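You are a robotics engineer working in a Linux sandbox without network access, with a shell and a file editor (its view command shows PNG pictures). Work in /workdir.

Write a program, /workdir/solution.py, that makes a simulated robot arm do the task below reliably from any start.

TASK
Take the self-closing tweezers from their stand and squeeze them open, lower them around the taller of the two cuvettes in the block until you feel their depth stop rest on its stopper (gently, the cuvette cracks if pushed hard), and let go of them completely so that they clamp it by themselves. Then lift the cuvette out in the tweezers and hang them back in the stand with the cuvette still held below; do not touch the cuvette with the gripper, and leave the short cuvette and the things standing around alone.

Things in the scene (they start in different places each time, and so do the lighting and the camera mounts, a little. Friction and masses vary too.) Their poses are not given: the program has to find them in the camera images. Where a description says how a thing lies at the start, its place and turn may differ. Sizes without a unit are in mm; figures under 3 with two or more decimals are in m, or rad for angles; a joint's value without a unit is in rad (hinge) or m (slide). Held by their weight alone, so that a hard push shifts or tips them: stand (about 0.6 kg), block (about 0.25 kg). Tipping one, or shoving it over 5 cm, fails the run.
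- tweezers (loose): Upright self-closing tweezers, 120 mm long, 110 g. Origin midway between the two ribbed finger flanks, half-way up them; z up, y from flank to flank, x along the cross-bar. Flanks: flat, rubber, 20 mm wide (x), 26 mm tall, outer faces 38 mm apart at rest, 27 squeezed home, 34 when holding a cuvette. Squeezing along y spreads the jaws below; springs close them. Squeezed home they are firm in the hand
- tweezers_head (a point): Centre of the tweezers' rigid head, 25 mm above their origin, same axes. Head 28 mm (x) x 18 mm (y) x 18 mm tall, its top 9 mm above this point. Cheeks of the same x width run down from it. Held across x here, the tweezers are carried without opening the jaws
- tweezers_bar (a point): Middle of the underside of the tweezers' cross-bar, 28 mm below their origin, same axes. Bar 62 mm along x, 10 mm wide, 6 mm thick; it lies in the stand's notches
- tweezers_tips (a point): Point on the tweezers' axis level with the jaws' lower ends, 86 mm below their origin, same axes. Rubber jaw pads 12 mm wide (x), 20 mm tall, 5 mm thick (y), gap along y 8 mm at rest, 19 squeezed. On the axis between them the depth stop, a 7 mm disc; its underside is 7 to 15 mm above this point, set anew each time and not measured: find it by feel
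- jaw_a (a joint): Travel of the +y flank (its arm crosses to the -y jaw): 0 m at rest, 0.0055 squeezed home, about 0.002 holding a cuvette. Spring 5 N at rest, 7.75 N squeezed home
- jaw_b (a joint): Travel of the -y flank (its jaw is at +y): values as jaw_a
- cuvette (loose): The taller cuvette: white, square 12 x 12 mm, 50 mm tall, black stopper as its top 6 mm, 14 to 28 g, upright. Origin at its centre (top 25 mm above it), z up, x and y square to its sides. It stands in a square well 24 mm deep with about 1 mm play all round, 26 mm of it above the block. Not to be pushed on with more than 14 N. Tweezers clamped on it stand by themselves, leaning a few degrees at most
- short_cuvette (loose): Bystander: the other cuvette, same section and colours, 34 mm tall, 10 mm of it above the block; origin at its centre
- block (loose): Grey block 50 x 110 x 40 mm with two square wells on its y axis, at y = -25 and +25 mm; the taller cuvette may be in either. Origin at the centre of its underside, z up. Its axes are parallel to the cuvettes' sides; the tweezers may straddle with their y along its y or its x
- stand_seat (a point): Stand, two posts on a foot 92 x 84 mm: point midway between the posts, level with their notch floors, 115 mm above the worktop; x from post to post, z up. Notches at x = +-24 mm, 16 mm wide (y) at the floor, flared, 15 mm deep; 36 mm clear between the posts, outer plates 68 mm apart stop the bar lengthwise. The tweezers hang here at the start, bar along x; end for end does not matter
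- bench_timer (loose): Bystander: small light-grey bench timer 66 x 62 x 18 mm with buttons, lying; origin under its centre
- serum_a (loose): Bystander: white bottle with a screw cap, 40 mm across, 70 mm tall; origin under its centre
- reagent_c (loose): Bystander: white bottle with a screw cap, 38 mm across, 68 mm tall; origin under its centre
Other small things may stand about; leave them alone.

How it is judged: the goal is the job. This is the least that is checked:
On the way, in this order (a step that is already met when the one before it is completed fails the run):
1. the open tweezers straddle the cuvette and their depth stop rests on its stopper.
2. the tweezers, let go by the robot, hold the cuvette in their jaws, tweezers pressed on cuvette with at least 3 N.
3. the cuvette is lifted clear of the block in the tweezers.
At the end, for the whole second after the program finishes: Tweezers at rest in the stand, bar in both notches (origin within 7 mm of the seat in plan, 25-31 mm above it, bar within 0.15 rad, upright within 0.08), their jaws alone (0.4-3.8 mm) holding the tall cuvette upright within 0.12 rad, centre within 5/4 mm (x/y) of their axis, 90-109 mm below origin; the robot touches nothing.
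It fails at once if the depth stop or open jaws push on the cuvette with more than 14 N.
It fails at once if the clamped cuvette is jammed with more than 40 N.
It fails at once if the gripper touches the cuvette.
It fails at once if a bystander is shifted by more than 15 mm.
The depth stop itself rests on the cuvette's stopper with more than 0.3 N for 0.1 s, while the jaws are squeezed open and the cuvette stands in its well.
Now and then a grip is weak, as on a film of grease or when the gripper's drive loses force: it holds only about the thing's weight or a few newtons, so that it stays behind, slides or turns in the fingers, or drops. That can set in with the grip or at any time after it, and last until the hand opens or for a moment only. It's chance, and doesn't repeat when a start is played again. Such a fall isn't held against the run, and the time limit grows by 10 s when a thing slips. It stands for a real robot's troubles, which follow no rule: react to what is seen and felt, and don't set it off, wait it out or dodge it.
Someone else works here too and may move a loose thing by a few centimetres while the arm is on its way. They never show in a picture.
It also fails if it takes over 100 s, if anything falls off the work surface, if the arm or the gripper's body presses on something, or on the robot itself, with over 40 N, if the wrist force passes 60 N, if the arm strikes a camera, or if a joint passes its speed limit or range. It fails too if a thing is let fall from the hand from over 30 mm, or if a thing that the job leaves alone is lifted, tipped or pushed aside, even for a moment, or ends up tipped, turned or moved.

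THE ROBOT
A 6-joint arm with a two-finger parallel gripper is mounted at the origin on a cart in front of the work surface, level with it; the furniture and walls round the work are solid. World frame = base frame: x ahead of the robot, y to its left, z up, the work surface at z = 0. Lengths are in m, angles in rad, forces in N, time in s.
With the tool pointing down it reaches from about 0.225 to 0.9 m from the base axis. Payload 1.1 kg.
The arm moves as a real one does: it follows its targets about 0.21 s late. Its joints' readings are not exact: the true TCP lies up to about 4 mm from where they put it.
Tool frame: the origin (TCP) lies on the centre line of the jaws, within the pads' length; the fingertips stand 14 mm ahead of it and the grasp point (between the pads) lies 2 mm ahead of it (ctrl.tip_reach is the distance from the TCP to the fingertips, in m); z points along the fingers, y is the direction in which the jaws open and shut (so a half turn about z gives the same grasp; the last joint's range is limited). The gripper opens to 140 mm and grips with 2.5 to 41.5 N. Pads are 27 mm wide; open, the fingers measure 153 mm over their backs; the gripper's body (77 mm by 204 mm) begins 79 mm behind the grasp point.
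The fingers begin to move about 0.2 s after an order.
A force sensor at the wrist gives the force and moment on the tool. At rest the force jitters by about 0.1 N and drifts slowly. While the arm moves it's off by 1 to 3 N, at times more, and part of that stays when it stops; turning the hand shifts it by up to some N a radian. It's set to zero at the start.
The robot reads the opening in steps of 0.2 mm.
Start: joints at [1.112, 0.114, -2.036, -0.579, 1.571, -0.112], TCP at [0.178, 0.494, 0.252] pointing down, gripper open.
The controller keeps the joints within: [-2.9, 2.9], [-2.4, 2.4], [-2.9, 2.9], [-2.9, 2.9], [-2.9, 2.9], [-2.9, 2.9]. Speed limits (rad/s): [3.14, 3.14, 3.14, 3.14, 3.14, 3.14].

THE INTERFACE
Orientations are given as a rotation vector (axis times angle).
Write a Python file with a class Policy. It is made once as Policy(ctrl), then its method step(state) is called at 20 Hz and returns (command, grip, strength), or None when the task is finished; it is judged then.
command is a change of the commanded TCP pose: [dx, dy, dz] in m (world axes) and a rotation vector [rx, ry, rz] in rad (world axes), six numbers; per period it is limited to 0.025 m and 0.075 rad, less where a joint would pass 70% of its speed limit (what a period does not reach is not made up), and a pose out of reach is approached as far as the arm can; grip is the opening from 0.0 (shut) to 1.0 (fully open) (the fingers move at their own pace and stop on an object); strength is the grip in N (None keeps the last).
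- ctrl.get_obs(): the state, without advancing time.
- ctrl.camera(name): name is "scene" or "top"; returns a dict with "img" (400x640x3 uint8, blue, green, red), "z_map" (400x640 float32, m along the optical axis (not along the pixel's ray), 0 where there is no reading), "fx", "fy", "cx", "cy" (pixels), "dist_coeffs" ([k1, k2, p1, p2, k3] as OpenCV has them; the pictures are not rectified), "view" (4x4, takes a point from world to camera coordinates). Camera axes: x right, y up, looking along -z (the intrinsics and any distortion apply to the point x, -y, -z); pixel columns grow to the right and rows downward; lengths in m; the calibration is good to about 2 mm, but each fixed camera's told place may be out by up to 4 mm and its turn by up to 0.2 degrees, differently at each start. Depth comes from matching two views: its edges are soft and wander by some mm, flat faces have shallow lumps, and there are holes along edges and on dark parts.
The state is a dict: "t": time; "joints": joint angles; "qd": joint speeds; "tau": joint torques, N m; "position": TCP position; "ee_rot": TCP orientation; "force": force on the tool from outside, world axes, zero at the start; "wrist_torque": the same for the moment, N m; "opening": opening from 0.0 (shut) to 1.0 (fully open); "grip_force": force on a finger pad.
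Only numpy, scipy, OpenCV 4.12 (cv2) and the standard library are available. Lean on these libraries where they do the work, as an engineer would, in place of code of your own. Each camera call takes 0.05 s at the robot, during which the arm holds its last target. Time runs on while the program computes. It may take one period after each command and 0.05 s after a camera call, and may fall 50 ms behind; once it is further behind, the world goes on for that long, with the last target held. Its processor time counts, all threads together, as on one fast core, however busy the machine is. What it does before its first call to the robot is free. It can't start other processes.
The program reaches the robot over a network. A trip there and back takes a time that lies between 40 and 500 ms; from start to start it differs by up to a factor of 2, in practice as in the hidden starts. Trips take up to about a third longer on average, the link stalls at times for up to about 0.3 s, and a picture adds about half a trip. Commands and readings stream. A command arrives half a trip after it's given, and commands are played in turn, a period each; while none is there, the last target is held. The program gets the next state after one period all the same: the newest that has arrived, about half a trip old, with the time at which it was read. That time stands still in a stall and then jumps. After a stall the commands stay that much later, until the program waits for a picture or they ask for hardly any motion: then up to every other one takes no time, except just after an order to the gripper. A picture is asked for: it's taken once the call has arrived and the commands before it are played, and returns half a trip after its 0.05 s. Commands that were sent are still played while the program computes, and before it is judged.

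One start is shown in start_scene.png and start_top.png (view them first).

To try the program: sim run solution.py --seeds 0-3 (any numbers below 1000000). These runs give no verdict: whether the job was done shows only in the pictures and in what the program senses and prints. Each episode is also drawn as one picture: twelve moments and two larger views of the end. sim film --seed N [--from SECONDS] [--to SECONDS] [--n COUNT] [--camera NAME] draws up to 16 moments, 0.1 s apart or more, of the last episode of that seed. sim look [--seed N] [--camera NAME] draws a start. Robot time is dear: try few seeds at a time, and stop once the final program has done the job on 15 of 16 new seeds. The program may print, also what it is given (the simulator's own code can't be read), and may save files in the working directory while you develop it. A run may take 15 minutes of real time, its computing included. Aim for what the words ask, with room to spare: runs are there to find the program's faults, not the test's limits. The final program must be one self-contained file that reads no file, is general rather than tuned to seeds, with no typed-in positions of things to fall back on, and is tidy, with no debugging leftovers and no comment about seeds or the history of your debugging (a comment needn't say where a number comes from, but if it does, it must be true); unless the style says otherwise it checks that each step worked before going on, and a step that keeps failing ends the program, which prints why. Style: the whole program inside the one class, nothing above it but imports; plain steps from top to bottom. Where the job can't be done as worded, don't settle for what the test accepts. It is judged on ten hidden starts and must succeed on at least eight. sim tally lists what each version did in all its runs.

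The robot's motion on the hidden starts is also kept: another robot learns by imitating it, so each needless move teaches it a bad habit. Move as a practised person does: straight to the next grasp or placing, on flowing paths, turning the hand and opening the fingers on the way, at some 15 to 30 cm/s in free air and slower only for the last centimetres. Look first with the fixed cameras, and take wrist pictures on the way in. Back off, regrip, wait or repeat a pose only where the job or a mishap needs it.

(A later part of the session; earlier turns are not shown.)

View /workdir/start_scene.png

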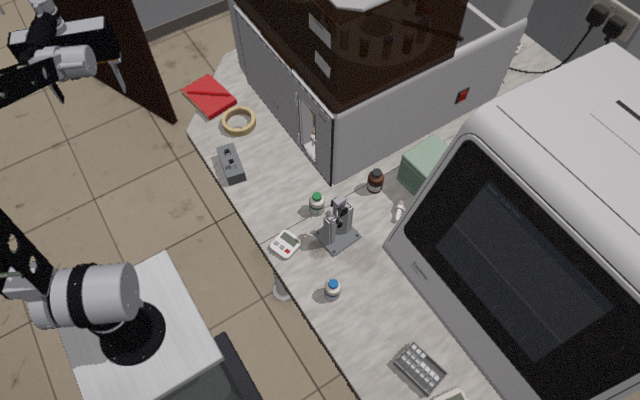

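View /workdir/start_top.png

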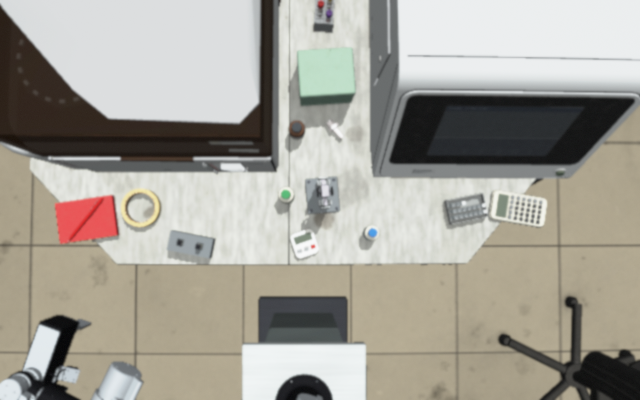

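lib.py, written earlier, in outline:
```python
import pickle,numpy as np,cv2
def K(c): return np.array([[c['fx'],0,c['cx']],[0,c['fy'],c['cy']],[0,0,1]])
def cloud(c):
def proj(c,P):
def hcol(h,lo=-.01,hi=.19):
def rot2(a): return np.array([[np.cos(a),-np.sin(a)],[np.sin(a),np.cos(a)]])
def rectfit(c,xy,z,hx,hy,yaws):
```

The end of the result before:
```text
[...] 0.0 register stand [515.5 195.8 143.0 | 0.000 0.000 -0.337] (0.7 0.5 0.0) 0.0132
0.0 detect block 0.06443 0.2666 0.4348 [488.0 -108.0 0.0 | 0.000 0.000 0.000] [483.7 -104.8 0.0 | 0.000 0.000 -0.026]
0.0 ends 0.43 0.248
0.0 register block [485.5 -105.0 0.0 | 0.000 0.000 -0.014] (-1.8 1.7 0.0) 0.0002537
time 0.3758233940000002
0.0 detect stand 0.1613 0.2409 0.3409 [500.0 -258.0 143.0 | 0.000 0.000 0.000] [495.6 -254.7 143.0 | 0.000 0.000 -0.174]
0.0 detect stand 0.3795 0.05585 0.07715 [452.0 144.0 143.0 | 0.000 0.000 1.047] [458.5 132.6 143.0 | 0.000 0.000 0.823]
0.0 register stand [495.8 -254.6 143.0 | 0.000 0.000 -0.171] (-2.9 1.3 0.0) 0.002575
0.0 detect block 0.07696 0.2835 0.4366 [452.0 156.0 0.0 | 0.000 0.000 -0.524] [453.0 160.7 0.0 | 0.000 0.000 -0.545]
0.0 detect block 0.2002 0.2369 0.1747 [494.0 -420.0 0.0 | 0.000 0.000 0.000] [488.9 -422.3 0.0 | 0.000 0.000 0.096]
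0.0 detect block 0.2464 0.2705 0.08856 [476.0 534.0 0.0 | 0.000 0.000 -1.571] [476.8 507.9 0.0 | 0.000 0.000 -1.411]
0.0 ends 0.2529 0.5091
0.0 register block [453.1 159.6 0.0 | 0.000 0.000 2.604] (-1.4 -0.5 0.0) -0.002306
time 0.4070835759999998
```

```bash
cd /workdir; sim run dbg.py --seeds 0-2 | grep -v -e detect -e ends
```

```text
seed 0: ran (60.85 s, 1.52 s of it while the program computed)
  peaks (forces smoothed over 0.04 s; joint_speed as a share of its limit): {'wrist_N': 9.54, 'joint_speed': 0.29}
  printed:
    0.0 register stand [467.2 132.3 143.0 | 0.000 0.000 -0.397] (3.8 -2.3 0.0) 0.005865
    0.0 register block [444.5 -246.1 0.0 | -0.000 -0.000 -3.073] (4.9 -1.0 0.0) -0.00553
    4.4 hand 0.5037 (4.1 1.7 -0.1)
    4.4 track stand 0.2063 [-0.1 0.8 0.0 | 0.000 0.000 0.027] 0.2079 [-0.0 0.7 0.0 | 0.000 0.000 0.030]
    4.4 tweezers in stand 0.3145 [-0.3 0.5 0.0 | 0.000 0.000 -0.000]
    10.3 hand 0.4796 (4.0 -0.1 2.1)
    10.3 track block 0.3856 [0.5 -0.1 0.0 | 0.000 0.000 -0.004] 0.3798 [0.6 -0.2 0.0 | 0.000 0.000 -0.002]
    10.3 hold near 0.2493 [-0.1 -1.1 0.0 | -0.000 0.000 -0.000]
    10.3 hold far 0.2707 [1.7 0.0 -4.2 | 0.000 0.013 -0.000]
    14.4 load 6.369 7.255
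    14.4 depth 1 0.008204
    16.8 standing 0.1928 [-2.5 1.5 -0.0 | -0.011 -0.020 0.000]
    21.5 hand 0.4763 (4.3 1.0 -0.7)
    21.5 track stand 0.1552 [0.1 0.1 0.0 | 0.000 0.000 0.011] 0.1484 [-0.1 -0.0 0.0 | 0.000 0.000 0.015]
    21.5 hold near 0.4111 [-1.7 1.5 0.0 | -0.000 0.000 0.000]
    21.5 hold far 0.4126 [-2.0 0.0 1.5 | -0.000 -0.011 0.000]
    26.6 load 5.991 10.99
    26.6 hang 1 -6.845e-06 (78.7 -200.6 -3.9)
    28.8 hung 0.3412 [-1.4 2.0 0.0 | 0.000 0.000 -0.000]
    28.8 left behind 0.2941
    30.4 hand 0.4924 (4.5 1.1 -0.2)
    30.4 track stand 0.1984 [-0.6 0.8 0.0 | 0.000 0.000 0.021] 0.1864 [-0.9 0.8 0.0 | 0.000 0.000 0.030]
    30.4 tweezers in stand 0.349 [-1.2 2.5 0.0 | 0.000 0.000 -0.000]
    36.3 hand 0.4841 (4.0 0.0 2.1)
    36.3 track block 0.3453 [0.4 -0.2 0.0 | 0.000 0.000 -0.004] 0.3407 [0.5 -0.2 0.0 | 0.000 0.000 -0.005]
    36.3 hold near 0.2552 [1.1 -0.9 -0.0 | 0.000 -0.000 0.000]
    36.3 hold far 0.2789 [2.2 -0.0 -3.9 | -0.000 0.004 0.000]
    42.2 depth 0 0.01871
    The depth stop did not come to rest on the stopper; lifting to look again.
    44.3 hand 0.4914 (3.9 -0.4 0.3)
    44.3 track block 0.342 [0.3 -0.0 0.0 | 0.000 0.000 -0.006] 0.3368 [0.4 -0.0 0.0 | 0.000 0.000 -0.006]
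    44.3 hold near 0.245 [-0.2 -0.6 0.0 | -0.000 0.000 -0.000]
    44.3 hold far 0.2674 [0.9 0.0 -3.0 | 0.000 0.011 -0.000]
    50.3 depth 0 0.01862
    The depth stop did not come to rest on the stopper; lifting to look again.
    52.3 hand 0.4896 (3.8 -0.4 0.4)
    52.3 track block 0.341 [0.5 -0.1 0.0 | 0.000 0.000 -0.005] 0.3321 [0.4 -0.1 0.0 | 0.000 0.000 -0.005]
    52.3 hold near 0.247 [-0.4 -0.5 0.0 | 0.000 -0.000 -0.000]
    52.3 hold far 0.2711 [0.6 0.0 -1.8 | 0.000 0.015 -0.000]
    58.4 depth 0 0.01863
    The depth stop did not come to rest on the stopper; lifting to look again.
    Stopped: the depth stop does not find the stopper
    key 14748
seed 1: stopped at 110.01 s: out of time (110.01 s, 0.82 s of it while the program computed)
  peaks (forces smoothed over 0.04 s; joint_speed as a share of its limit): {'wrist_N': 12.44, 'joint_speed': 0.31}
  printed:
    0.0 register stand [502.7 -175.2 143.0 | 0.000 0.000 0.343] (-3.9 5.4 0.0) 0.01346
    0.0 register block [451.8 157.6 0.0 | 0.000 0.000 -0.197] (-5.2 3.9 0.0) -3.798e-06
    5.2 hand 0.417 (-1.0 6.1 -0.4)
    5.2 track stand 0.2135 [0.6 0.5 0.0 | 0.000 0.000 0.022] 0.2143 [0.6 0.5 0.0 | 0.000 0.000 0.022]
    5.2 tweezers in stand 0.2995 [0.3 0.2 0.0 | 0.000 0.000 -0.000]
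    10.8 hand 0.5043 (-1.8 5.1 -1.2)
    10.8 track block 0.4269 [0.0 -0.1 0.0 | 0.000 0.000 -0.009] 0.4291 [0.1 -0.1 0.0 | 0.000 0.000 -0.009]
    10.8 hold near 0.4618 [0.5 2.2 0.0 | 0.000 -0.000 0.000]
    10.8 hold far 0.4679 [3.2 -0.0 2.5 | -0.000 0.042 0.000]
    15.1 load 6.287 7.334
    15.1 depth 1 0.009329
    17.3 standing 0.3452 [-1.9 -0.6 0.0 | 0.005 -0.015 0.000]
    21.8 hand 0.3976 (-1.4 6.2 0.4)
    21.8 track stand 0.1707 [-0.4 0.5 0.0 | 0.000 0.000 0.016] 0.1713 [-0.3 0.5 0.0 | 0.000 0.000 0.014]
    21.8 hold near 0.4245 [-3.6 -2.3 0.0 | -0.000 -0.000 0.000]
    21.8 hold far 0.4372 [0.5 0.0 -10.1 | -0.000 -0.008 0.000]
    24.9 load 6.166 7.457
    24.9 hang 1 0.006816 (-164.5 -126.6 3.1)
    26.3 load 1.919 7.018
    26.3 hang 1 0.006724 (-124.2 -14.6 13.2)
    27.7 load 0.2009 5.251
    28.6 load -0.3866 5.182
    29.3 load -0.5074 5.182
    30.1 load -0.451 5.182
    30.8 load -0.4759 5.182
    31.6 load -0.5962 5.182
    32.3 load -0.3339 5.182
    33.1 load -0.5398 5.182
    33.8 load -0.4435 5.182
    34.6 load -0.389 5.182
    35.3 load -0.3692 5.182
    36.1 load -0.3649 5.182
    36.8 load -0.3502 5.182
    37.6 load -0.3868 5.182
    38.3 load -0.4038 5.182
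    39.1 load -0.4057 5.182
    39.8 load -0.4388 5.182
    40.6 load -0.2362 5.182
    41.3 load -0.2942 5.182
    42.1 load -0.3232 5.182
    42.8 load -0.3875 5.182
    43.6 load -0.4443 5.182
    44.3 load -0.3135 5.182
    45.1 load -0.4068 5.182
    45.8 load -0.5252 5.182
    46.6 load -0.4281 5.182
    47.3 load -0.2313 5.182
    48.1 load -0.3071 5.182
    48.8 load -0.1585 5.182
    49.6 load -0.4574 5.182
    50.3 load -0.3853 5.182
    51.1 load -0.1408 5.182
    51.8 load 0.0443 5.182
    52.6 load -0.2503 5.182
    53.3 load -0.1781 5.182
    54.1 load -0.1409 5.182
    54.8 load -0.1803 5.182
    55.6 load -0.09114 5.182
    56.3 load -0.2365 5.182
    57.1 load -0.1939 5.182
    57.8 load -0.112 5.182
    58.6 load -0.06325 5.182
    59.3 load -0.1636 5.182
    60.1 load -0.2797 5.182
    60.8 load -0.3772 5.182
    61.6 load -0.3151 5.182
    62.3 load -0.1501 5.182
    63.1 load -0.4609 5.182
    63.8 load -0.2253 5.182
    64.6 load -0.0974 5.182
    65.3 load -0.288 5.182
    66.1 load -0.2455 5.182
    66.8 load -0.3186 5.182
    67.6 load -0.2934 5.182
    68.3 load -0.1823 5.182
    69.1 load -0.3384 5.182
    69.8 load -0.1052 5.182
    70.6 load -0.2732 5.182
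    71.3 load -0.3268 5.182
    72.1 load -0.22 5.182
    72.8 load -0.3483 5.182
    73.6 load -0.2608 5.182
    74.3 load -0.2233 5.182
    75.1 load -0.2734 5.182
    75.8 load -0.1697 5.182
    76.6 load -0.253 5.182
    77.3 load -0.1541 5.182
    78.1 load -0.4312 5.182
    78.8 load -0.2742 5.182
    79.6 load -0.3306 5.182
    80.3 load -0.3248 5.182
    81.1 load -0.2992 5.182
    81.8 load -0.2042 5.182
    82.6 load -0.2139 5.182
    83.3 load -0.2609 5.182
    84.1 load -0.2579 5.182
    84.8 load -0.483 5.182
    85.6 load -0.3737 5.182
    86.3 load -0.2599 5.182
    87.1 load -0.3329 5.182
    87.8 load -0.2794 5.182
    88.6 load -0.3605 5.182
    89.3 load -0.3728 5.182
    90.1 load -0.3756 5.182
    90.8 load -0.288 5.182
    91.6 load -0.1704 5.182
    92.3 load -0.4112 5.182
    93.1 load -0.3402 5.182
    93.8 load -0.4032 5.182
    94.6 load -0.09295 5.182
    95.3 load -0.3518 5.182
    96.1 load -0.3933 5.182
    96.8 load -0.2437 5.182
    97.6 load -0.1842 5.182
    98.3 load -0.227 5.182
    99.1 load -0.2712 5.182
    99.8 load -0.2495 5.182
    100.6 load -0.4118 5.182
    101.3 load -0.1771 5.182
    102.1 load -0.4017 5.182
    102.8 load -0.2027 5.182
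    103.6 load -0.3016 5.182
    104.3 load -0.3165 5.182
    105.1 load -0.3306 5.182
    105.8 load -0.3447 5.182
    106.6 load -0.335 5.182
    107.3 load -0.263 5.182
    108.1 load -0.3513 5.182
    108.8 load -0.2481 5.182
    109.6 load -0.3096 5.182
seed 2: ran (59.63 s, 1.93 s of it while the program computed)
  peaks (forces smoothed over 0.04 s; joint_speed as a share of its limit): {'wrist_N': 9.16, 'joint_speed': 0.23}
  printed:
    0.0 register stand [473.7 158.9 143.0 | 0.000 0.000 -0.330] (4.6 -2.4 0.0) 0.01109
    0.0 register block [551.4 -134.3 0.0 | 0.000 0.000 -0.112] (4.8 -5.0 0.0) -0.01257
    4.0 hand 0.4404 (3.8 2.5 -1.4)
    4.0 track stand 0.3178 [-0.3 0.3 0.0 | 0.000 0.000 0.006] 0.3103 [-0.3 0.2 0.0 | 0.000 0.000 0.006]
    4.0 tweezers in stand 0.3712 [-0.2 0.0 0.0 | 0.000 0.000 -0.000]
    9.5 hand 0.4986 (4.3 0.4 -0.9)
    9.5 track block 0.4777 [0.2 -0.0 0.0 | 0.000 0.000 0.001] 0.4771 [0.2 -0.1 0.0 | 0.000 0.000 0.001]
    9.5 hold near 0.4616 [-0.7 -1.2 0.0 | 0.000 0.000 -0.000]
    9.5 hold far 0.4636 [0.2 -0.0 -2.7 | -0.000 0.004 -0.000]
    14.2 load 6.732 6.809
    14.2 depth 1 0.01134
    16.6 standing 0.3478 [-8.8 -0.3 -0.0 | 0.003 -0.070 0.000]
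    22.0 hand 0.4371 (3.9 1.9 -1.4)
    22.0 track stand 0.294 [-0.5 -0.2 0.0 | 0.000 0.000 0.001] 0.2854 [-0.5 -0.1 0.0 | 0.000 0.000 -0.000]
    22.0 hold near 0.4041 [-0.8 0.9 0.0 | 0.000 -0.000 0.000]
    22.0 hold far 0.4027 [-0.8 0.0 1.0 | -0.000 0.004 0.000]
    26.5 load 6.223 10.31
    26.5 hang 1 -0.0001477 (100.4 -211.3 16.7)
    28.4 hung 0.3749 [-0.3 1.8 0.0 | 0.000 0.000 -0.000]
    28.4 left behind 0.4729
    29.9 hand 0.4347 (4.2 2.3 -1.7)
    29.9 track stand 0.3131 [-0.3 0.7 0.0 | 0.000 0.000 0.005] 0.3073 [-0.3 0.8 0.0 | 0.000 0.000 0.007]
    29.9 tweezers in stand 0.3868 [-0.3 3.2 0.0 | 0.000 0.000 -0.000]
    35.4 hand 0.5024 (4.3 0.7 -1.0)
    35.4 track block 0.4351 [-0.2 -0.5 0.0 | 0.000 0.000 0.003] 0.4347 [-0.0 -0.4 0.0 | 0.000 0.000 0.004]
    35.4 hold near 0.4657 [0.0 -1.2 0.0 | -0.000 -0.000 0.000]
    35.4 hold far 0.4636 [0.8 0.0 -2.7 | 0.000 0.000 -0.000]
    41.5 depth 0 0.01863
    The depth stop did not come to rest on the stopper; lifting to look again.
    43.3 hand 0.5022 (4.5 0.4 -3.0)
    43.3 track block 0.4348 [-0.1 -0.3 0.0 | 0.000 0.000 0.003] 0.4266 [-0.1 -0.3 0.0 | 0.000 0.000 0.005]
    43.3 hold near 0.4674 [-0.9 -1.6 0.0 | 0.000 0.000 -0.000]
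    43.3 hold far 0.4676 [0.1 0.0 -3.4 | 0.000 0.001 -0.000]
    49.5 depth 0 0.01859
    The depth stop did not come to rest on the stopper; lifting to look again.
    51.3 hand 0.5046 (4.6 0.3 -3.2)
    51.3 track block 0.4242 [-0.2 -0.6 0.0 | 0.000 0.000 0.005] 0.4243 [-0.2 -0.6 0.0 | 0.000 0.000 0.004]
    51.3 hold near 0.473 [-0.4 -0.5 0.0 | -0.000 -0.000 0.000]
    51.3 hold far 0.4728 [-0.1 0.0 -1.3 | -0.000 -0.003 0.000]
    57.2 depth 0 0.01865
    The depth stop did not come to rest on the stopper; lifting to look again.
    Stopped: the depth stop does not find the stopper
    key 19667
seed 0 drawn, picture: /workdir/pics/film_10_0.png
seed 1 drawn, picture: /workdir/pics/film_10_1.png
seed 2 drawn, picture: /workdir/pics/film_10_2.png
3 run
```

```bash
cd /workdir; cat > lg.py <<'E'
from lib import *
import sys
log,pics,fits=pickle.load(open('data/r%s.pkl'%sys.argv[1],'rb'))
a,b=map(float,sys.argv[2:4]);k=int(sys.argv[4]) if len(sys.argv)>4 else 1
for i,l in enumerate(log):
    if a<l['t']<b and i%k==0: print('%.2f'%l['t'],(l['cmd']*1e3).round(2),((l['position']-l['cmd'])*1e3).round(2),l['force'].round(2),l['wrist_torque'].round(3),'%.0f %.1f %.1f'%(l['gap']*1e3,l['opening']*140,l['grip_force']))
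E
python3 lg.py 19667 9.4 16; python3 lg.py 19667 24 27.5 2
```

View /workdir/pics/film_10_1.png

```text
9.62 [ 550.72 -112.02  189.6 ] [-0.01 -0.07  0.4 ] [-0.22 -0.4  -1.15] [-0.008 -0.007 -0.   ] 0 26.6 30.0
9.62 [ 550.71 -111.91  188.66] [ 0.   -0.18  1.34] [-0.22 -0.4  -1.15] [-0.008 -0.007 -0.   ] 0 26.6 30.0
9.78 [ 550.69 -111.7   186.88] [ 0.02 -0.39  3.1 ] [-0.08 -0.43 -1.05] [-0.    -0.001 -0.006] 0 26.6 30.0
9.82 [ 550.66 -111.4   184.18] [ 0.04 -0.7   5.79] [-0.13 -0.37 -0.91] [-0.009 -0.011  0.025] 0 26.6 30.0
9.87 [ 550.62 -111.01  180.67] [ 0.08 -1.09  9.3 ] [-0.28 -0.32 -0.93] [-0.012 -0.011  0.001] 0 26.6 30.0
9.92 [ 550.58 -110.59  176.63] [ 0.12 -1.51 13.34] [-0.21 -0.67 -1.01] [-0.008  0.006  0.006] 0 26.6 30.0
9.97 [ 550.54 -110.18  172.44] [ 0.17 -1.92 17.49] [-0.32 -0.54 -0.85] [-0.005 -0.016 -0.003] 0 26.6 30.0
10.03 [ 550.51 -109.84  168.48] [ 0.24 -2.27 21.28] [-0.36  0.09 -0.6 ] [ 0.002 -0.012 -0.009] 0 26.6 30.0
10.07 [ 550.48 -109.6   165.02] [ 0.32 -2.53 24.33] [-0.24 -0.56 -1.02] [-0.    -0.018 -0.005] 0 26.6 30.0
10.12 [ 550.47 -109.45  162.17] [ 0.37 -2.69 26.31] [ 0.08 -0.73 -0.78] [-0.006  0.001  0.018] 0 26.6 30.0
10.18 [ 550.46 -109.39  159.85] [ 0.38 -2.75 27.11] [-0.1  -0.12 -0.69] [-0.012 -0.005  0.009] 0 26.6 30.0
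10.22 [ 550.46 -109.37  157.95] [ 0.33 -2.76 26.77] [-0.1  -0.7  -0.73] [ 0.001 -0.006 -0.006] 0 26.6 30.0
10.28 [ 550.46 -109.37  156.38] [ 0.21 -2.7  25.4 ] [ 0.01 -0.62 -1.2 ] [-0.019 -0.008  0.001] 0 26.6 30.0
10.31 [ 550.46 -109.37  155.11] [ 0.12 -2.54 24.4 ] [ 0.44 -0.68 -1.23] [-0.019 -0.006  0.003] 0 26.6 30.0
10.38 [ 550.46 -109.37  154.17] [-0.08 -2.01 20.42] [-0.83 -0.57 -0.81] [ 0.004 -0.013  0.015] 0 26.6 30.0
10.42 [ 550.46 -109.37  153.55] [-0.19 -1.63 17.95] [-0.57 -0.42 -0.86] [-0.004 -0.001 -0.006] 0 26.6 30.0
10.47 [ 550.46 -109.37  153.2 ] [-0.3  -1.14 14.27] [-0.66 -0.42 -1.89] [-0.002 -0.019 -0.015] 0 26.6 30.0
10.53 [ 550.46 -109.37  153.04] [-0.32 -0.8  11.43] [-0.14  0.02 -1.53] [-0.008 -0.007 -0.01 ] 0 26.6 30.0
10.57 [ 550.46 -109.37  152.99] [-0.3  -0.58  9.34] [-0.1  -0.27 -1.71] [ 0.001 -0.021  0.002] 0 26.6 30.0
10.62 [ 550.46 -109.37  152.98] [-0.25 -0.4   7.16] [ 0.12 -0.13 -1.48] [-0.007 -0.003  0.004] 0 26.6 30.0
10.68 [ 550.46 -109.37  152.98] [-0.17 -0.25  5.1 ] [ 0.54  0.41 -1.33] [-0.004 -0.004  0.003] 0 26.6 30.0
10.72 [ 550.46 -109.37  152.98] [-0.12 -0.17  3.68] [ 0.19  0.33 -1.35] [-0.004 -0.005 -0.004] 0 26.6 30.0
10.77 [ 550.46 -109.37  152.98] [-0.08 -0.12  2.74] [ 0.04 -0.49 -1.2 ] [ 0.003 -0.015  0.006] 0 26.6 30.0
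10.82 [ 550.46 -109.37  152.78] [-0.05 -0.08  1.95] [-0.19 -0.59 -1.24] [ 0.001 -0.002 -0.002] 0 26.6 30.0
10.88 [ 550.46 -109.37  152.58] [-0.02 -0.05  1.57] [-0.58 -0.56 -1.22] [ 0.005 -0.007 -0.011] 0 26.6 30.0
10.92 [ 550.46 -109.37  152.38] [ 0.   -0.04  1.45] [-0.2  -0.7  -0.95] [-0.006 -0.005 -0.006] 0 26.6 30.0
10.97 [ 550.46 -109.37  152.18] [ 0.04 -0.04  1.36] [ 0.19 -0.59 -0.94] [ 0.001 -0.007  0.003] 0 26.6 30.0
11.02 [ 550.46 -109.37  151.98] [ 0.05 -0.03  1.44] [-0.29 -0.72 -1.09] [ 0.006  0.    -0.006] 0 26.6 30.0
11.07 [ 550.46 -109.37  151.78] [ 0.07 -0.03  1.53] [ 0.16 -0.6  -1.04] [-0.011 -0.001 -0.001] 0 26.6 30.0
11.12 [ 550.46 -109.37  151.58] [ 0.07 -0.03  1.64] [ 0.03 -0.61 -0.91] [-0.004 -0.011 -0.003] 0 26.6 30.0
11.17 [ 550.46 -109.37  151.38] [ 0.08 -0.03  1.75] [-0.21 -0.48 -1.02] [-0.    -0.009 -0.004] 0 26.6 30.0
11.22 [ 550.46 -109.37  151.18] [ 0.07 -0.03  1.79] [-0.2  -0.17 -0.91] [-0.005 -0.002 -0.007] 0 26.6 30.0
11.28 [ 550.46 -109.37  150.98] [ 0.05 -0.02  1.77] [-0.24 -0.14 -0.51] [-0.005 -0.004  0.001] 0 26.6 30.0
11.32 [ 550.46 -109.37  150.78] [ 0.03 -0.02  1.75] [-0.34 -0.65 -0.89] [-0.003  0.001  0.007] 0 26.6 30.0
11.38 [ 550.46 -109.37  150.58] [ 0.02 -0.01  1.73] [-0.26 -0.71 -1.01] [-0.007  0.001  0.011] 0 26.6 30.0
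11.41 [ 550.46 -109.37  150.38] [ 0.01 -0.01  1.78] [-0.22 -0.5  -0.65] [-0.01  -0.002 -0.006] 0 26.6 30.0
11.46 [ 550.46 -109.37  150.18] [-0.   -0.01  1.76] [-0.38 -0.36 -0.87] [ 0.002 -0.001 -0.   ] 0 26.6 30.0
11.52 [ 550.46 -109.37  149.98] [-0.01 -0.    1.72] [ 0.02 -0.59 -1.17] [-0.008 -0.003 -0.008] 0 26.6 30.0
11.57 [ 550.46 -109.37  149.78] [-0.01 -0.    1.68] [-0.07 -0.65 -1.1 ] [-0.009 -0.002  0.002] 0 26.6 30.0
11.61 [ 550.46 -109.37  149.58] [-0.01  0.    1.74] [-0.46 -0.07 -1.08] [-0.002 -0.021  0.014] 0 26.6 30.0
11.67 [ 550.46 -109.37  149.38] [-0.01  0.    1.7 ] [-0.18 -0.48 -1.16] [-0.012 -0.009  0.008] 0 26.6 30.0
11.72 [ 550.46 -109.37  149.18] [-0.02  0.    1.7 ] [ 0.13 -0.45 -0.92] [-0.004  0.004 -0.004] 0 26.6 30.0
11.75 [ 550.46 -109.37  148.98] [-0.02 -0.    1.77] [ 0.14 -0.41 -0.93] [-0.017 -0.008  0.008] 0 26.6 30.0
11.82 [ 550.46 -109.37  148.78] [-0.02  0.    1.67] [-0.04 -0.62 -0.76] [-0.008 -0.005  0.011] 0 26.6 30.0
11.88 [ 550.46 -109.37  148.58] [-0.02 -0.    1.67] [ 0.29 -0.35 -0.76] [-0.014 -0.002  0.003] 0 26.6 30.0
11.93 [ 550.46 -109.37  148.38] [-0.02 -0.    1.67] [ 0.05 -0.52 -0.69] [-0.     0.001  0.003] 0 26.6 30.0
11.97 [ 550.46 -109.37  148.18] [-0.02  0.    1.67] [ 0.38 -0.33 -0.64] [-0.016 -0.001 -0.002] 0 26.6 30.0
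12.02 [ 550.46 -109.37  147.98] [-0.02 -0.    1.7 ] [ 0.04 -0.39 -1.01] [-0.009 -0.006 -0.001] 0 26.6 30.0
12.07 [ 550.46 -109.37  147.78] [-0.02 -0.    1.7 ] [ 0.2  -0.54 -1.08] [-0.014 -0.008  0.002] 0 26.6 30.0
12.12 [ 550.46 -109.37  147.58] [-0.02  0.    1.7 ] [ 0.21 -0.3  -1.25] [-0.012 -0.012  0.002] 0 26.6 30.0
12.17 [ 550.46 -109.37  147.38] [-0.02 -0.    1.7 ] [ 0.11  0.13 -1.42] [-0.01  -0.004  0.001] 0 26.6 30.0
12.21 [ 550.46 -109.37  147.18] [-0.02 -0.    1.74] [ 0.29 -0.46 -1.29] [-0.015 -0.008  0.002] 0 26.6 30.0
12.28 [ 550.46 -109.37  146.98] [-0.02 -0.    1.67] [-0.02 -0.59 -0.98] [ 0.007 -0.004 -0.002] 0 26.6 30.0
12.32 [ 550.46 -109.37  146.78] [-0.02 -0.    1.7 ] [-0.11 -0.43 -0.97] [ 0.005 -0.009 -0.014] 0 26.6 30.0
12.37 [ 550.46 -109.37  146.58] [-0.02 -0.    1.7 ] [-0.08 -0.23 -1.14] [ 0.005 -0.01   0.004] 0 26.6 30.0
12.43 [ 550.46 -109.37  146.38] [-0.02 -0.    1.67] [ 0.13 -0.06 -1.18] [ 0.008 -0.002 -0.002] 0 26.6 30.0
12.47 [ 550.46 -109.37  146.18] [-0.02 -0.    1.7 ] [-0.05 -0.72 -1.07] [-0.012 -0.015 -0.002] 0 26.6 30.0
12.52 [ 550.46 -109.37  145.98] [-0.02 -0.    1.7 ] [ 0.19 -0.64 -1.23] [-0.003 -0.004  0.004] 0 26.6 30.0
12.57 [ 550.46 -109.37  145.78] [-0.02  0.    1.7 ] [ 0.21 -0.52 -1.36] [-0.003 -0.008  0.012] 0 26.6 30.0
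12.62 [ 550.46 -109.37  145.58] [-0.02 -0.    1.7 ] [ 0.1  -0.41 -0.97] [-0.012  0.002 -0.008] 0 26.6 30.0
12.68 [ 550.46 -109.37  145.38] [-0.02  0.    1.67] [-0.2  -0.49 -0.93] [-0.007 -0.007  0.002] 0 26.6 30.0
12.72 [ 550.46 -109.37  145.18] [-0.02  0.    1.67] [ 0.25 -0.69 -0.84] [-0.004 -0.017 -0.002] 0 26.6 30.0
12.78 [ 550.46 -109.37  144.98] [-0.02 -0.    1.67] [ 0.03 -0.12 -1.09] [-0.005 -0.008  0.002] 0 26.6 30.0
12.82 [ 550.46 -109.37  144.78] [-0.02 -0.    1.67] [-0.28 -0.39 -0.67] [-0.001 -0.011 -0.01 ] 0 26.6 30.0
12.88 [ 550.46 -109.37  144.58] [-0.02 -0.    1.67] [-0.37 -0.35 -0.89] [-0.017 -0.018 -0.009] 0 26.6 30.0
12.93 [ 550.46 -109.37  144.38] [-0.02 -0.    1.67] [-0.37 -0.49 -0.88] [-0.003  0.001  0.006] 0 26.6 30.0
12.97 [ 550.46 -109.37  144.18] [-0.02  0.    1.67] [-0.46 -0.4  -0.91] [-0.009 -0.003 -0.002] 0 26.6 30.0
13.02 [ 550.46 -109.37  143.98] [-0.02 -0.    1.7 ] [-0.22 -0.56 -1.03] [-0.008  0.001 -0.005] 0 26.6 30.0
13.07 [ 550.46 -109.37  143.78] [-0.02 -0.    1.7 ] [ 0.01 -0.38 -1.4 ] [-0.012 -0.001  0.   ] 0 26.6 30.0
13.12 [ 550.46 -109.37  143.58] [-0.02  0.    1.7 ] [-0.15 -0.32 -1.15] [-0.01  -0.009 -0.006] 0 26.6 30.0
13.16 [ 550.46 -109.37  143.38] [-0.02 -0.    1.73] [-0.4  -0.38 -1.08] [-0.004  0.001 -0.005] 0 26.6 30.0
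13.22 [ 550.46 -109.37  143.18] [-0.02 -0.    1.7 ] [-0.28 -0.47 -1.24] [-0.003 -0.001 -0.005] 0 26.6 30.0
13.27 [ 550.46 -109.37  142.98] [-0.02  0.    1.7 ] [-0.31 -0.11 -1.05] [-0.013  0.003 -0.006] 0 26.6 30.0
13.31 [ 550.46 -109.37  142.78] [-0.02 -0.    1.74] [-0.29 -0.2  -1.11] [-0.015  0.    -0.004] 0 26.6 30.0
13.37 [ 550.46 -109.37  142.58] [-0.02  0.    1.7 ] [-0.32 -0.34 -1.03] [ 0.002 -0.01   0.001] 0 26.6 30.0
13.42 [ 550.46 -109.37  142.38] [-0.02  0.    1.7 ] [-0.5  -0.64 -1.  ] [-0.005 -0.007  0.002] 0 26.6 30.0
13.47 [ 550.46 -109.37  142.18] [-0.02  0.    1.7 ] [-0.53 -0.4  -1.02] [-0.001 -0.008 -0.009] 0 26.6 30.0
13.52 [ 550.46 -109.37  141.98] [ 0.09 -0.01  1.82] [-0.41 -0.39  0.12] [ 0.002  0.016 -0.016] 0 26.6 30.0
13.57 [ 550.46 -109.37  143.45] [ 0.24 -0.06  0.34] [-0.91 -0.03  0.59] [ 0.001  0.037 -0.002] 0 26.6 30.0
13.62 [ 550.46 -109.37  143.45] [ 0.37 -0.1   0.33] [-0.39 -0.28  1.49] [ 0.017  0.071 -0.005] 0 26.6 30.0
13.67 [ 550.46 -109.37  143.45] [ 0.51 -0.14  0.31] [-0.21 -0.25  2.02] [ 0.015  0.089 -0.003] 0 26.6 30.0
13.72 [ 550.46 -109.37  143.45] [ 0.67 -0.2   0.29] [-0.58 -0.21  2.63] [ 0.026  0.093 -0.008] 0 26.6 30.0
13.76 [ 550.46 -109.37  143.45] [ 0.77 -0.23  0.27] [-0.32 -0.32  3.35] [ 0.03   0.108 -0.003] 0 26.6 30.0
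13.82 [ 550.46 -109.37  143.45] [ 0.95 -0.29  0.24] [-0.36 -0.61  4.58] [0.035 0.141 0.002] 0 26.6 30.0
13.87 [ 550.46 -109.37  143.45] [ 0.98 -0.29  0.23] [-0.18 -0.2   4.87] [0.04  0.151 0.003] 0 26.6 30.0
13.91 [ 550.46 -109.37  143.45] [ 0.98 -0.29  0.23] [-0.5  -0.21  4.84] [0.036 0.154 0.001] 0 26.6 30.0
13.97 [ 550.46 -109.37  143.45] [ 0.98 -0.29  0.23] [-0.32 -0.22  5.14] [0.034 0.155 0.004] 0 26.6 30.0
14.03 [ 550.46 -109.37  143.45] [ 0.98 -0.29  0.23] [-0.37 -0.04  4.81] [0.047 0.13  0.   ] 0 26.6 30.0
14.07 [ 550.46 -109.37  143.45] [ 0.97 -0.29  0.23] [-0.2  -0.26  5.02] [0.035 0.128 0.003] 0 26.6 30.0
14.12 [ 550.46 -109.37  143.45] [ 0.94 -0.28  0.21] [-0.42 -0.44  5.11] [ 0.028  0.148 -0.005] 0 26.6 30.0
14.16 [ 550.46 -109.37  143.45] [ 0.93 -0.28  0.2 ] [-0.26 -0.16  5.63] [ 0.032  0.145 -0.   ] 0 26.6 30.0
14.22 [ 550.46 -109.37  143.45] [ 0.92 -0.27  0.2 ] [-0.33 -0.31  5.79] [ 0.022  0.146 -0.002] 0 26.6 30.0
14.25 [ 550.46 -109.37  143.45] [ 0.92 -0.27  0.2 ] [-0.14 -0.11  5.71] [0.035 0.146 0.001] 27 26.6 30.0
14.32 [ 550.46 -109.37  143.45] [ 0.91 -0.27  0.19] [-0.32  0.12  6.02] [0.037 0.147 0.009] 28 26.6 30.0
14.37 [ 550.46 -109.37  143.45] [ 0.91 -0.27  0.19] [-0.36  0.06  5.67] [0.031 0.147 0.   ] 29 26.6 30.0
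14.42 [ 550.46 -109.37  143.45] [ 0.91 -0.27  0.19] [-0.11 -0.02  5.73] [0.036 0.149 0.008] 31 26.6 30.0
14.47 [ 550.46 -109.37  143.45] [ 0.91 -0.27  0.19] [-0.51  0.06  5.98] [0.032 0.15  0.007] 32 26.6 30.0
14.50 [ 550.46 -109.37  143.45] [ 0.91 -0.27  0.19] [-0.46 -0.4   5.8 ] [0.042 0.144 0.007] 33 26.6 30.0
14.57 [ 550.46 -109.37  143.45] [ 0.91 -0.27  0.19] [-0.07 -0.16  5.72] [0.034 0.15  0.009] 34 26.6 30.0
14.62 [ 550.46 -109.37  143.45] [ 0.91 -0.27  0.19] [-0.41 -0.21  5.93] [0.032 0.153 0.005] 35 26.6 30.0
14.68 [ 550.46 -109.37  143.45] [ 0.91 -0.27  0.19] [-0.36 -0.01  5.53] [0.026 0.146 0.016] 36 26.6 30.0
14.72 [ 550.46 -109.37  143.45] [ 0.9  -0.26  0.19] [-0.22 -0.15  5.89] [0.058 0.138 0.005] 38 27.0 13.9
14.78 [ 550.46 -109.37  143.45] [ 0.89 -0.26  0.18] [-0.42 -0.14  5.92] [ 0.033  0.148 -0.003] 39 28.1 7.5
14.82 [ 550.46 -109.37  143.45] [ 0.88 -0.26  0.17] [-0.55 -0.2   5.63] [ 0.041  0.141 -0.008] 40 29.2 7.2
14.86 [ 550.46 -109.37  143.45] [ 0.89 -0.26  0.17] [-0.6   0.12  5.65] [0.028 0.133 0.011] 60 29.9 7.0
14.93 [ 550.46 -109.37  143.45] [ 0.89 -0.27  0.17] [-0.47 -0.12  5.45] [ 0.016  0.145 -0.   ] 60 31.6 6.6
14.97 [ 550.46 -109.37  143.45] [ 0.89 -0.26  0.17] [-0.36 -0.41  5.64] [ 0.018  0.155 -0.   ] 60 32.7 6.3
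15.03 [ 550.46 -109.37  143.45] [ 0.89 -0.24  0.17] [-0.6   0.23  5.5 ] [0.115 0.154 0.004] 60 33.9 5.7
15.07 [ 550.46 -109.37  143.45] [ 0.8  -0.19  0.07] [-0.52  0.32  4.27] [0.059 0.072 0.006] 60 34.7 2.7
15.12 [ 550.46 -109.37  143.45] [ 0.1   0.02 -0.51] [-0.49 -0.1   0.41] [-0.001  0.006 -0.006] 60 36.1 0.0
15.18 [ 550.46 -109.37  143.53] [-0.33  0.15 -0.94] [-0.66  0.05 -0.28] [ 0.001 -0.001 -0.006] 60 37.2 0.0
15.22 [ 550.47 -109.38  143.9 ] [-0.43  0.19 -1.39] [-0.25 -0.37 -0.12] [ 0.005  0.004 -0.003] 60 38.5 0.0
15.27 [ 550.48 -109.41  144.85] [-0.45  0.22 -2.34] [-0.38 -0.35  0.02] [-0.01  -0.007 -0.015] 60 39.4 0.0
15.32 [ 550.52 -109.46  146.67] [-0.48  0.27 -4.16] [-0.45 -0.27  0.1 ] [-0.003 -0.002 -0.005] 60 44.5 0.0
15.37 [ 550.57 -109.54  149.53] [-0.54  0.35 -7.02] [-0.32 -0.15  0.26] [-0.007 -0.004 -0.009] 60 53.1 0.0
15.43 [ 550.63 -109.65  153.31] [ -0.66   0.48 -10.85] [-0.15 -0.2   0.17] [-0.002 -0.028  0.001] 60 58.0 0.0
15.47 [ 550.71 -109.77  157.66] [ -0.75   0.61 -15.21] [-0.43 -0.29  0.39] [-0.009 -0.004  0.005] 60 59.3 0.0
15.52 [ 550.78 -109.89  162.09] [ -0.85   0.74 -19.6 ] [-0.36 -0.42  0.44] [-0.02  -0.007 -0.009] 60 59.7 0.0
15.57 [ 550.85 -110.01  166.05] [ -1.02   0.88 -23.36] [-0.52 -0.03  0.21] [-0.02  -0.028 -0.011] 60 59.8 0.0
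15.62 [ 550.9  -110.1   169.16] [ -1.29   1.04 -26.09] [-0.21 -0.29  0.24] [-0.015 -0.013 -0.01 ] 60 60.0 0.0
15.65 [ 550.94 -110.15  171.25] [ -1.5    1.15 -27.87] [-0.07 -0.01 -0.12] [-0.006  0.006 -0.01 ] 60 60.0 0.0
15.72 [ 550.96 -110.19  172.41] [ -1.84   1.28 -27.4 ] [ 0.13 -0.41 -0.38] [-0.006 -0.007 -0.003] 60 60.0 0.0
15.78 [ 550.97 -110.2   172.91] [ -1.63   1.23 -25.05] [ 0.04  0.08 -0.28] [-0.005 -0.023  0.002] 60 60.0 0.0
15.82 [ 550.97 -110.21  173.06] [ -1.32   1.14 -22.45] [-0.32  0.38  0.21] [-0.002 -0.001 -0.016] 60 60.0 0.0
15.88 [ 550.97 -110.21  173.08] [ -0.82   0.98 -17.98] [-0.35  0.04  0.24] [ 0.005 -0.004 -0.011] 60 60.0 0.0
15.92 [ 550.97 -110.21  173.08] [ -0.48   0.88 -14.61] [-0.23  0.89  0.2 ] [-0.016 -0.015 -0.009] 60 60.0 0.0
15.97 [ 550.97 -110.21  173.08] [ -0.06   0.75 -10.15] [ 0.5  -0.53  0.11] [-0.005  0.001  0.003] 60 60.0 0.0
24.06 [470.03 156.5  182.42] [-0.01  0.33  3.08] [-0.22 -0.49 -1.1 ] [-0.026  0.012 -0.003] 0 17.9 30.0
24.16 [470.03 156.5  181.82] [0.05 0.27 1.98] [-0.01 -0.13 -1.2 ] [-0.012 -0.012 -0.007] 0 17.9 30.0
24.24 [470.03 156.5  181.22] [0.1  0.24 1.93] [ 0.09 -0.06 -1.09] [-0.024 -0.014  0.002] 0 17.9 30.0
24.35 [470.03 156.5  180.62] [0.14 0.24 2.17] [-0.21 -0.67 -0.91] [-0.017 -0.006  0.01 ] 0 17.9 30.0
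24.46 [470.03 156.5  180.02] [0.16 0.24 2.47] [ 0.26 -0.3  -0.99] [-0.016  0.007  0.002] 0 17.9 30.0
24.56 [470.03 156.5  179.42] [0.12 0.23 2.53] [ 0.27 -0.53 -0.84] [-0.022 -0.002 -0.002] 0 17.9 30.0
24.65 [470.03 156.5  178.82] [0.07 0.22 2.55] [ 0.07 -0.76 -1.06] [-0.017 -0.014  0.002] 0 17.9 30.0
24.75 [470.03 156.5  178.22] [0.04 0.21 2.51] [-0.49 -0.47 -1.28] [-0.021 -0.003 -0.004] 0 17.9 30.0
24.86 [470.03 156.5  177.62] [0.03 0.21 2.44] [-0.26 -0.59 -0.85] [-0.032  0.004  0.002] 0 17.9 30.0
24.96 [470.03 156.5  177.02] [0.03 0.21 2.44] [ 0.11 -0.35 -1.26] [-0.017 -0.003  0.013] 0 17.9 30.0
25.06 [470.03 156.5  176.42] [0.03 0.21 2.44] [-0.23 -0.42 -1.39] [-0.016 -0.013  0.007] 0 17.9 30.0
25.06 [470.03 156.5  175.86] [0.03 0.21 3.  ] [-0.23 -0.42 -1.39] [-0.016 -0.013  0.007] 0 17.9 30.0
25.25 [470.03 156.5  175.26] [0.03 0.21 2.45] [-0.17 -0.36 -1.83] [-0.016 -0.007  0.002] 0 17.9 30.0
25.35 [470.03 156.5  174.66] [0.   0.2  2.55] [-0.47 -0.38 -1.9 ] [ 0.012 -0.011 -0.014] 0 17.9 30.0
25.45 [470.03 156.5  174.06] [0.04 0.21 2.8 ] [-0.43 -0.19 -1.74] [ 0.    -0.017 -0.008] 0 17.9 30.0
25.56 [470.03 156.5  173.46] [0.05 0.21 2.88] [-0.31 -0.68 -0.89] [-0.012 -0.005 -0.002] 0 17.9 30.0
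25.66 [470.03 156.5  172.86] [0.03 0.21 2.91] [-0.17 -0.4  -0.75] [-0.014 -0.004  0.006] 0 17.9 30.0
25.74 [470.03 156.5  172.3 ] [0.05 0.22 3.  ] [-1.01 -0.14  0.67] [-0.005  0.093 -0.004] 0 17.9 30.0
25.85 [470.03 156.5  174.95] [0.59 0.33 0.34] [-0.87 -0.44  2.39] [-0.05   0.167 -0.004] 0 17.9 30.0
25.96 [470.03 156.5  174.95] [1.1  0.43 0.32] [-1.26 -0.64  5.34] [-0.087  0.332 -0.003] 0 17.9 30.0
26.05 [470.03 156.5  174.95] [1.53 0.52 0.3 ] [-1.65 -0.46  7.96] [-0.104  0.506 -0.007] 0 17.9 30.0
26.15 [470.03 156.5  174.95] [1.93 0.61 0.29] [-1.93 -0.81  9.02] [-0.116  0.596  0.006] 0 17.9 30.0
26.26 [470.03 156.5  174.95] [1.88 0.59 0.31] [-0.41 -0.93  6.6 ] [-0.064  0.23   0.007] 0 17.9 30.0
26.35 [470.03 156.5  174.95] [1.68 0.54 0.34] [ 1.26 -0.6   4.69] [ 0.032 -0.198 -0.016] 0 17.9 30.0
26.44 [470.03 156.5  174.95] [1.36 0.49 0.32] [ 1.1  -0.27  5.11] [ 0.088 -0.2   -0.001] 0 17.9 30.0
26.56 [470.03 156.5  174.95] [1.07 0.43 0.32] [ 0.95 -0.53  4.91] [ 0.091 -0.228 -0.008] 26 17.9 30.0
26.66 [470.03 156.5  174.95] [0.91 0.39 0.32] [ 0.97 -0.52  4.99] [ 0.074 -0.252 -0.011] 43 17.9 30.0
26.76 [470.03 156.5  174.95] [0.82 0.38 0.32] [ 1.18 -0.6   4.97] [ 0.088 -0.272 -0.006] 60 17.9 30.0
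26.85 [470.03 156.5  174.95] [0.77 0.36 0.32] [ 1.25 -0.73  5.01] [ 0.079 -0.266 -0.002] 60 17.9 30.0
26.95 [470.03 156.5  175.03] [ 0.33  0.27 -0.15] [-0.87 -0.87 -0.48] [-0.018  0.005 -0.012] 60 19.3 0.0
27.06 [470.04 156.51 176.35] [-1.11 -0.04 -2.59] [-0.3  -0.45 -0.32] [-0.015 -0.004  0.001] 60 33.6 0.0
27.16 [470.08 156.54 181.09] [-1.15 -0.06 -7.34] [-0.11 -0.37 -0.11] [-0.003 -0.029 -0.002] 60 49.4 0.0
27.26 [470.15 156.59 190.3 ] [ -1.22  -0.12 -16.54] [-0.39 -0.23  0.08] [-0.007 -0.02  -0.003] 60 58.8 0.0
27.35 [470.24 156.66 201.96] [ -1.4   -0.21 -28.19] [-0.19 -0.41 -0.64] [-0.016 -0.002 -0.002] 60 59.8 0.0
27.45 [470.31 156.72 211.83] [ -1.97  -0.37 -37.  ] [-0.6  -0.51 -0.67] [ 0.002 -0.002  0.01 ] 60 60.0 0.0
```

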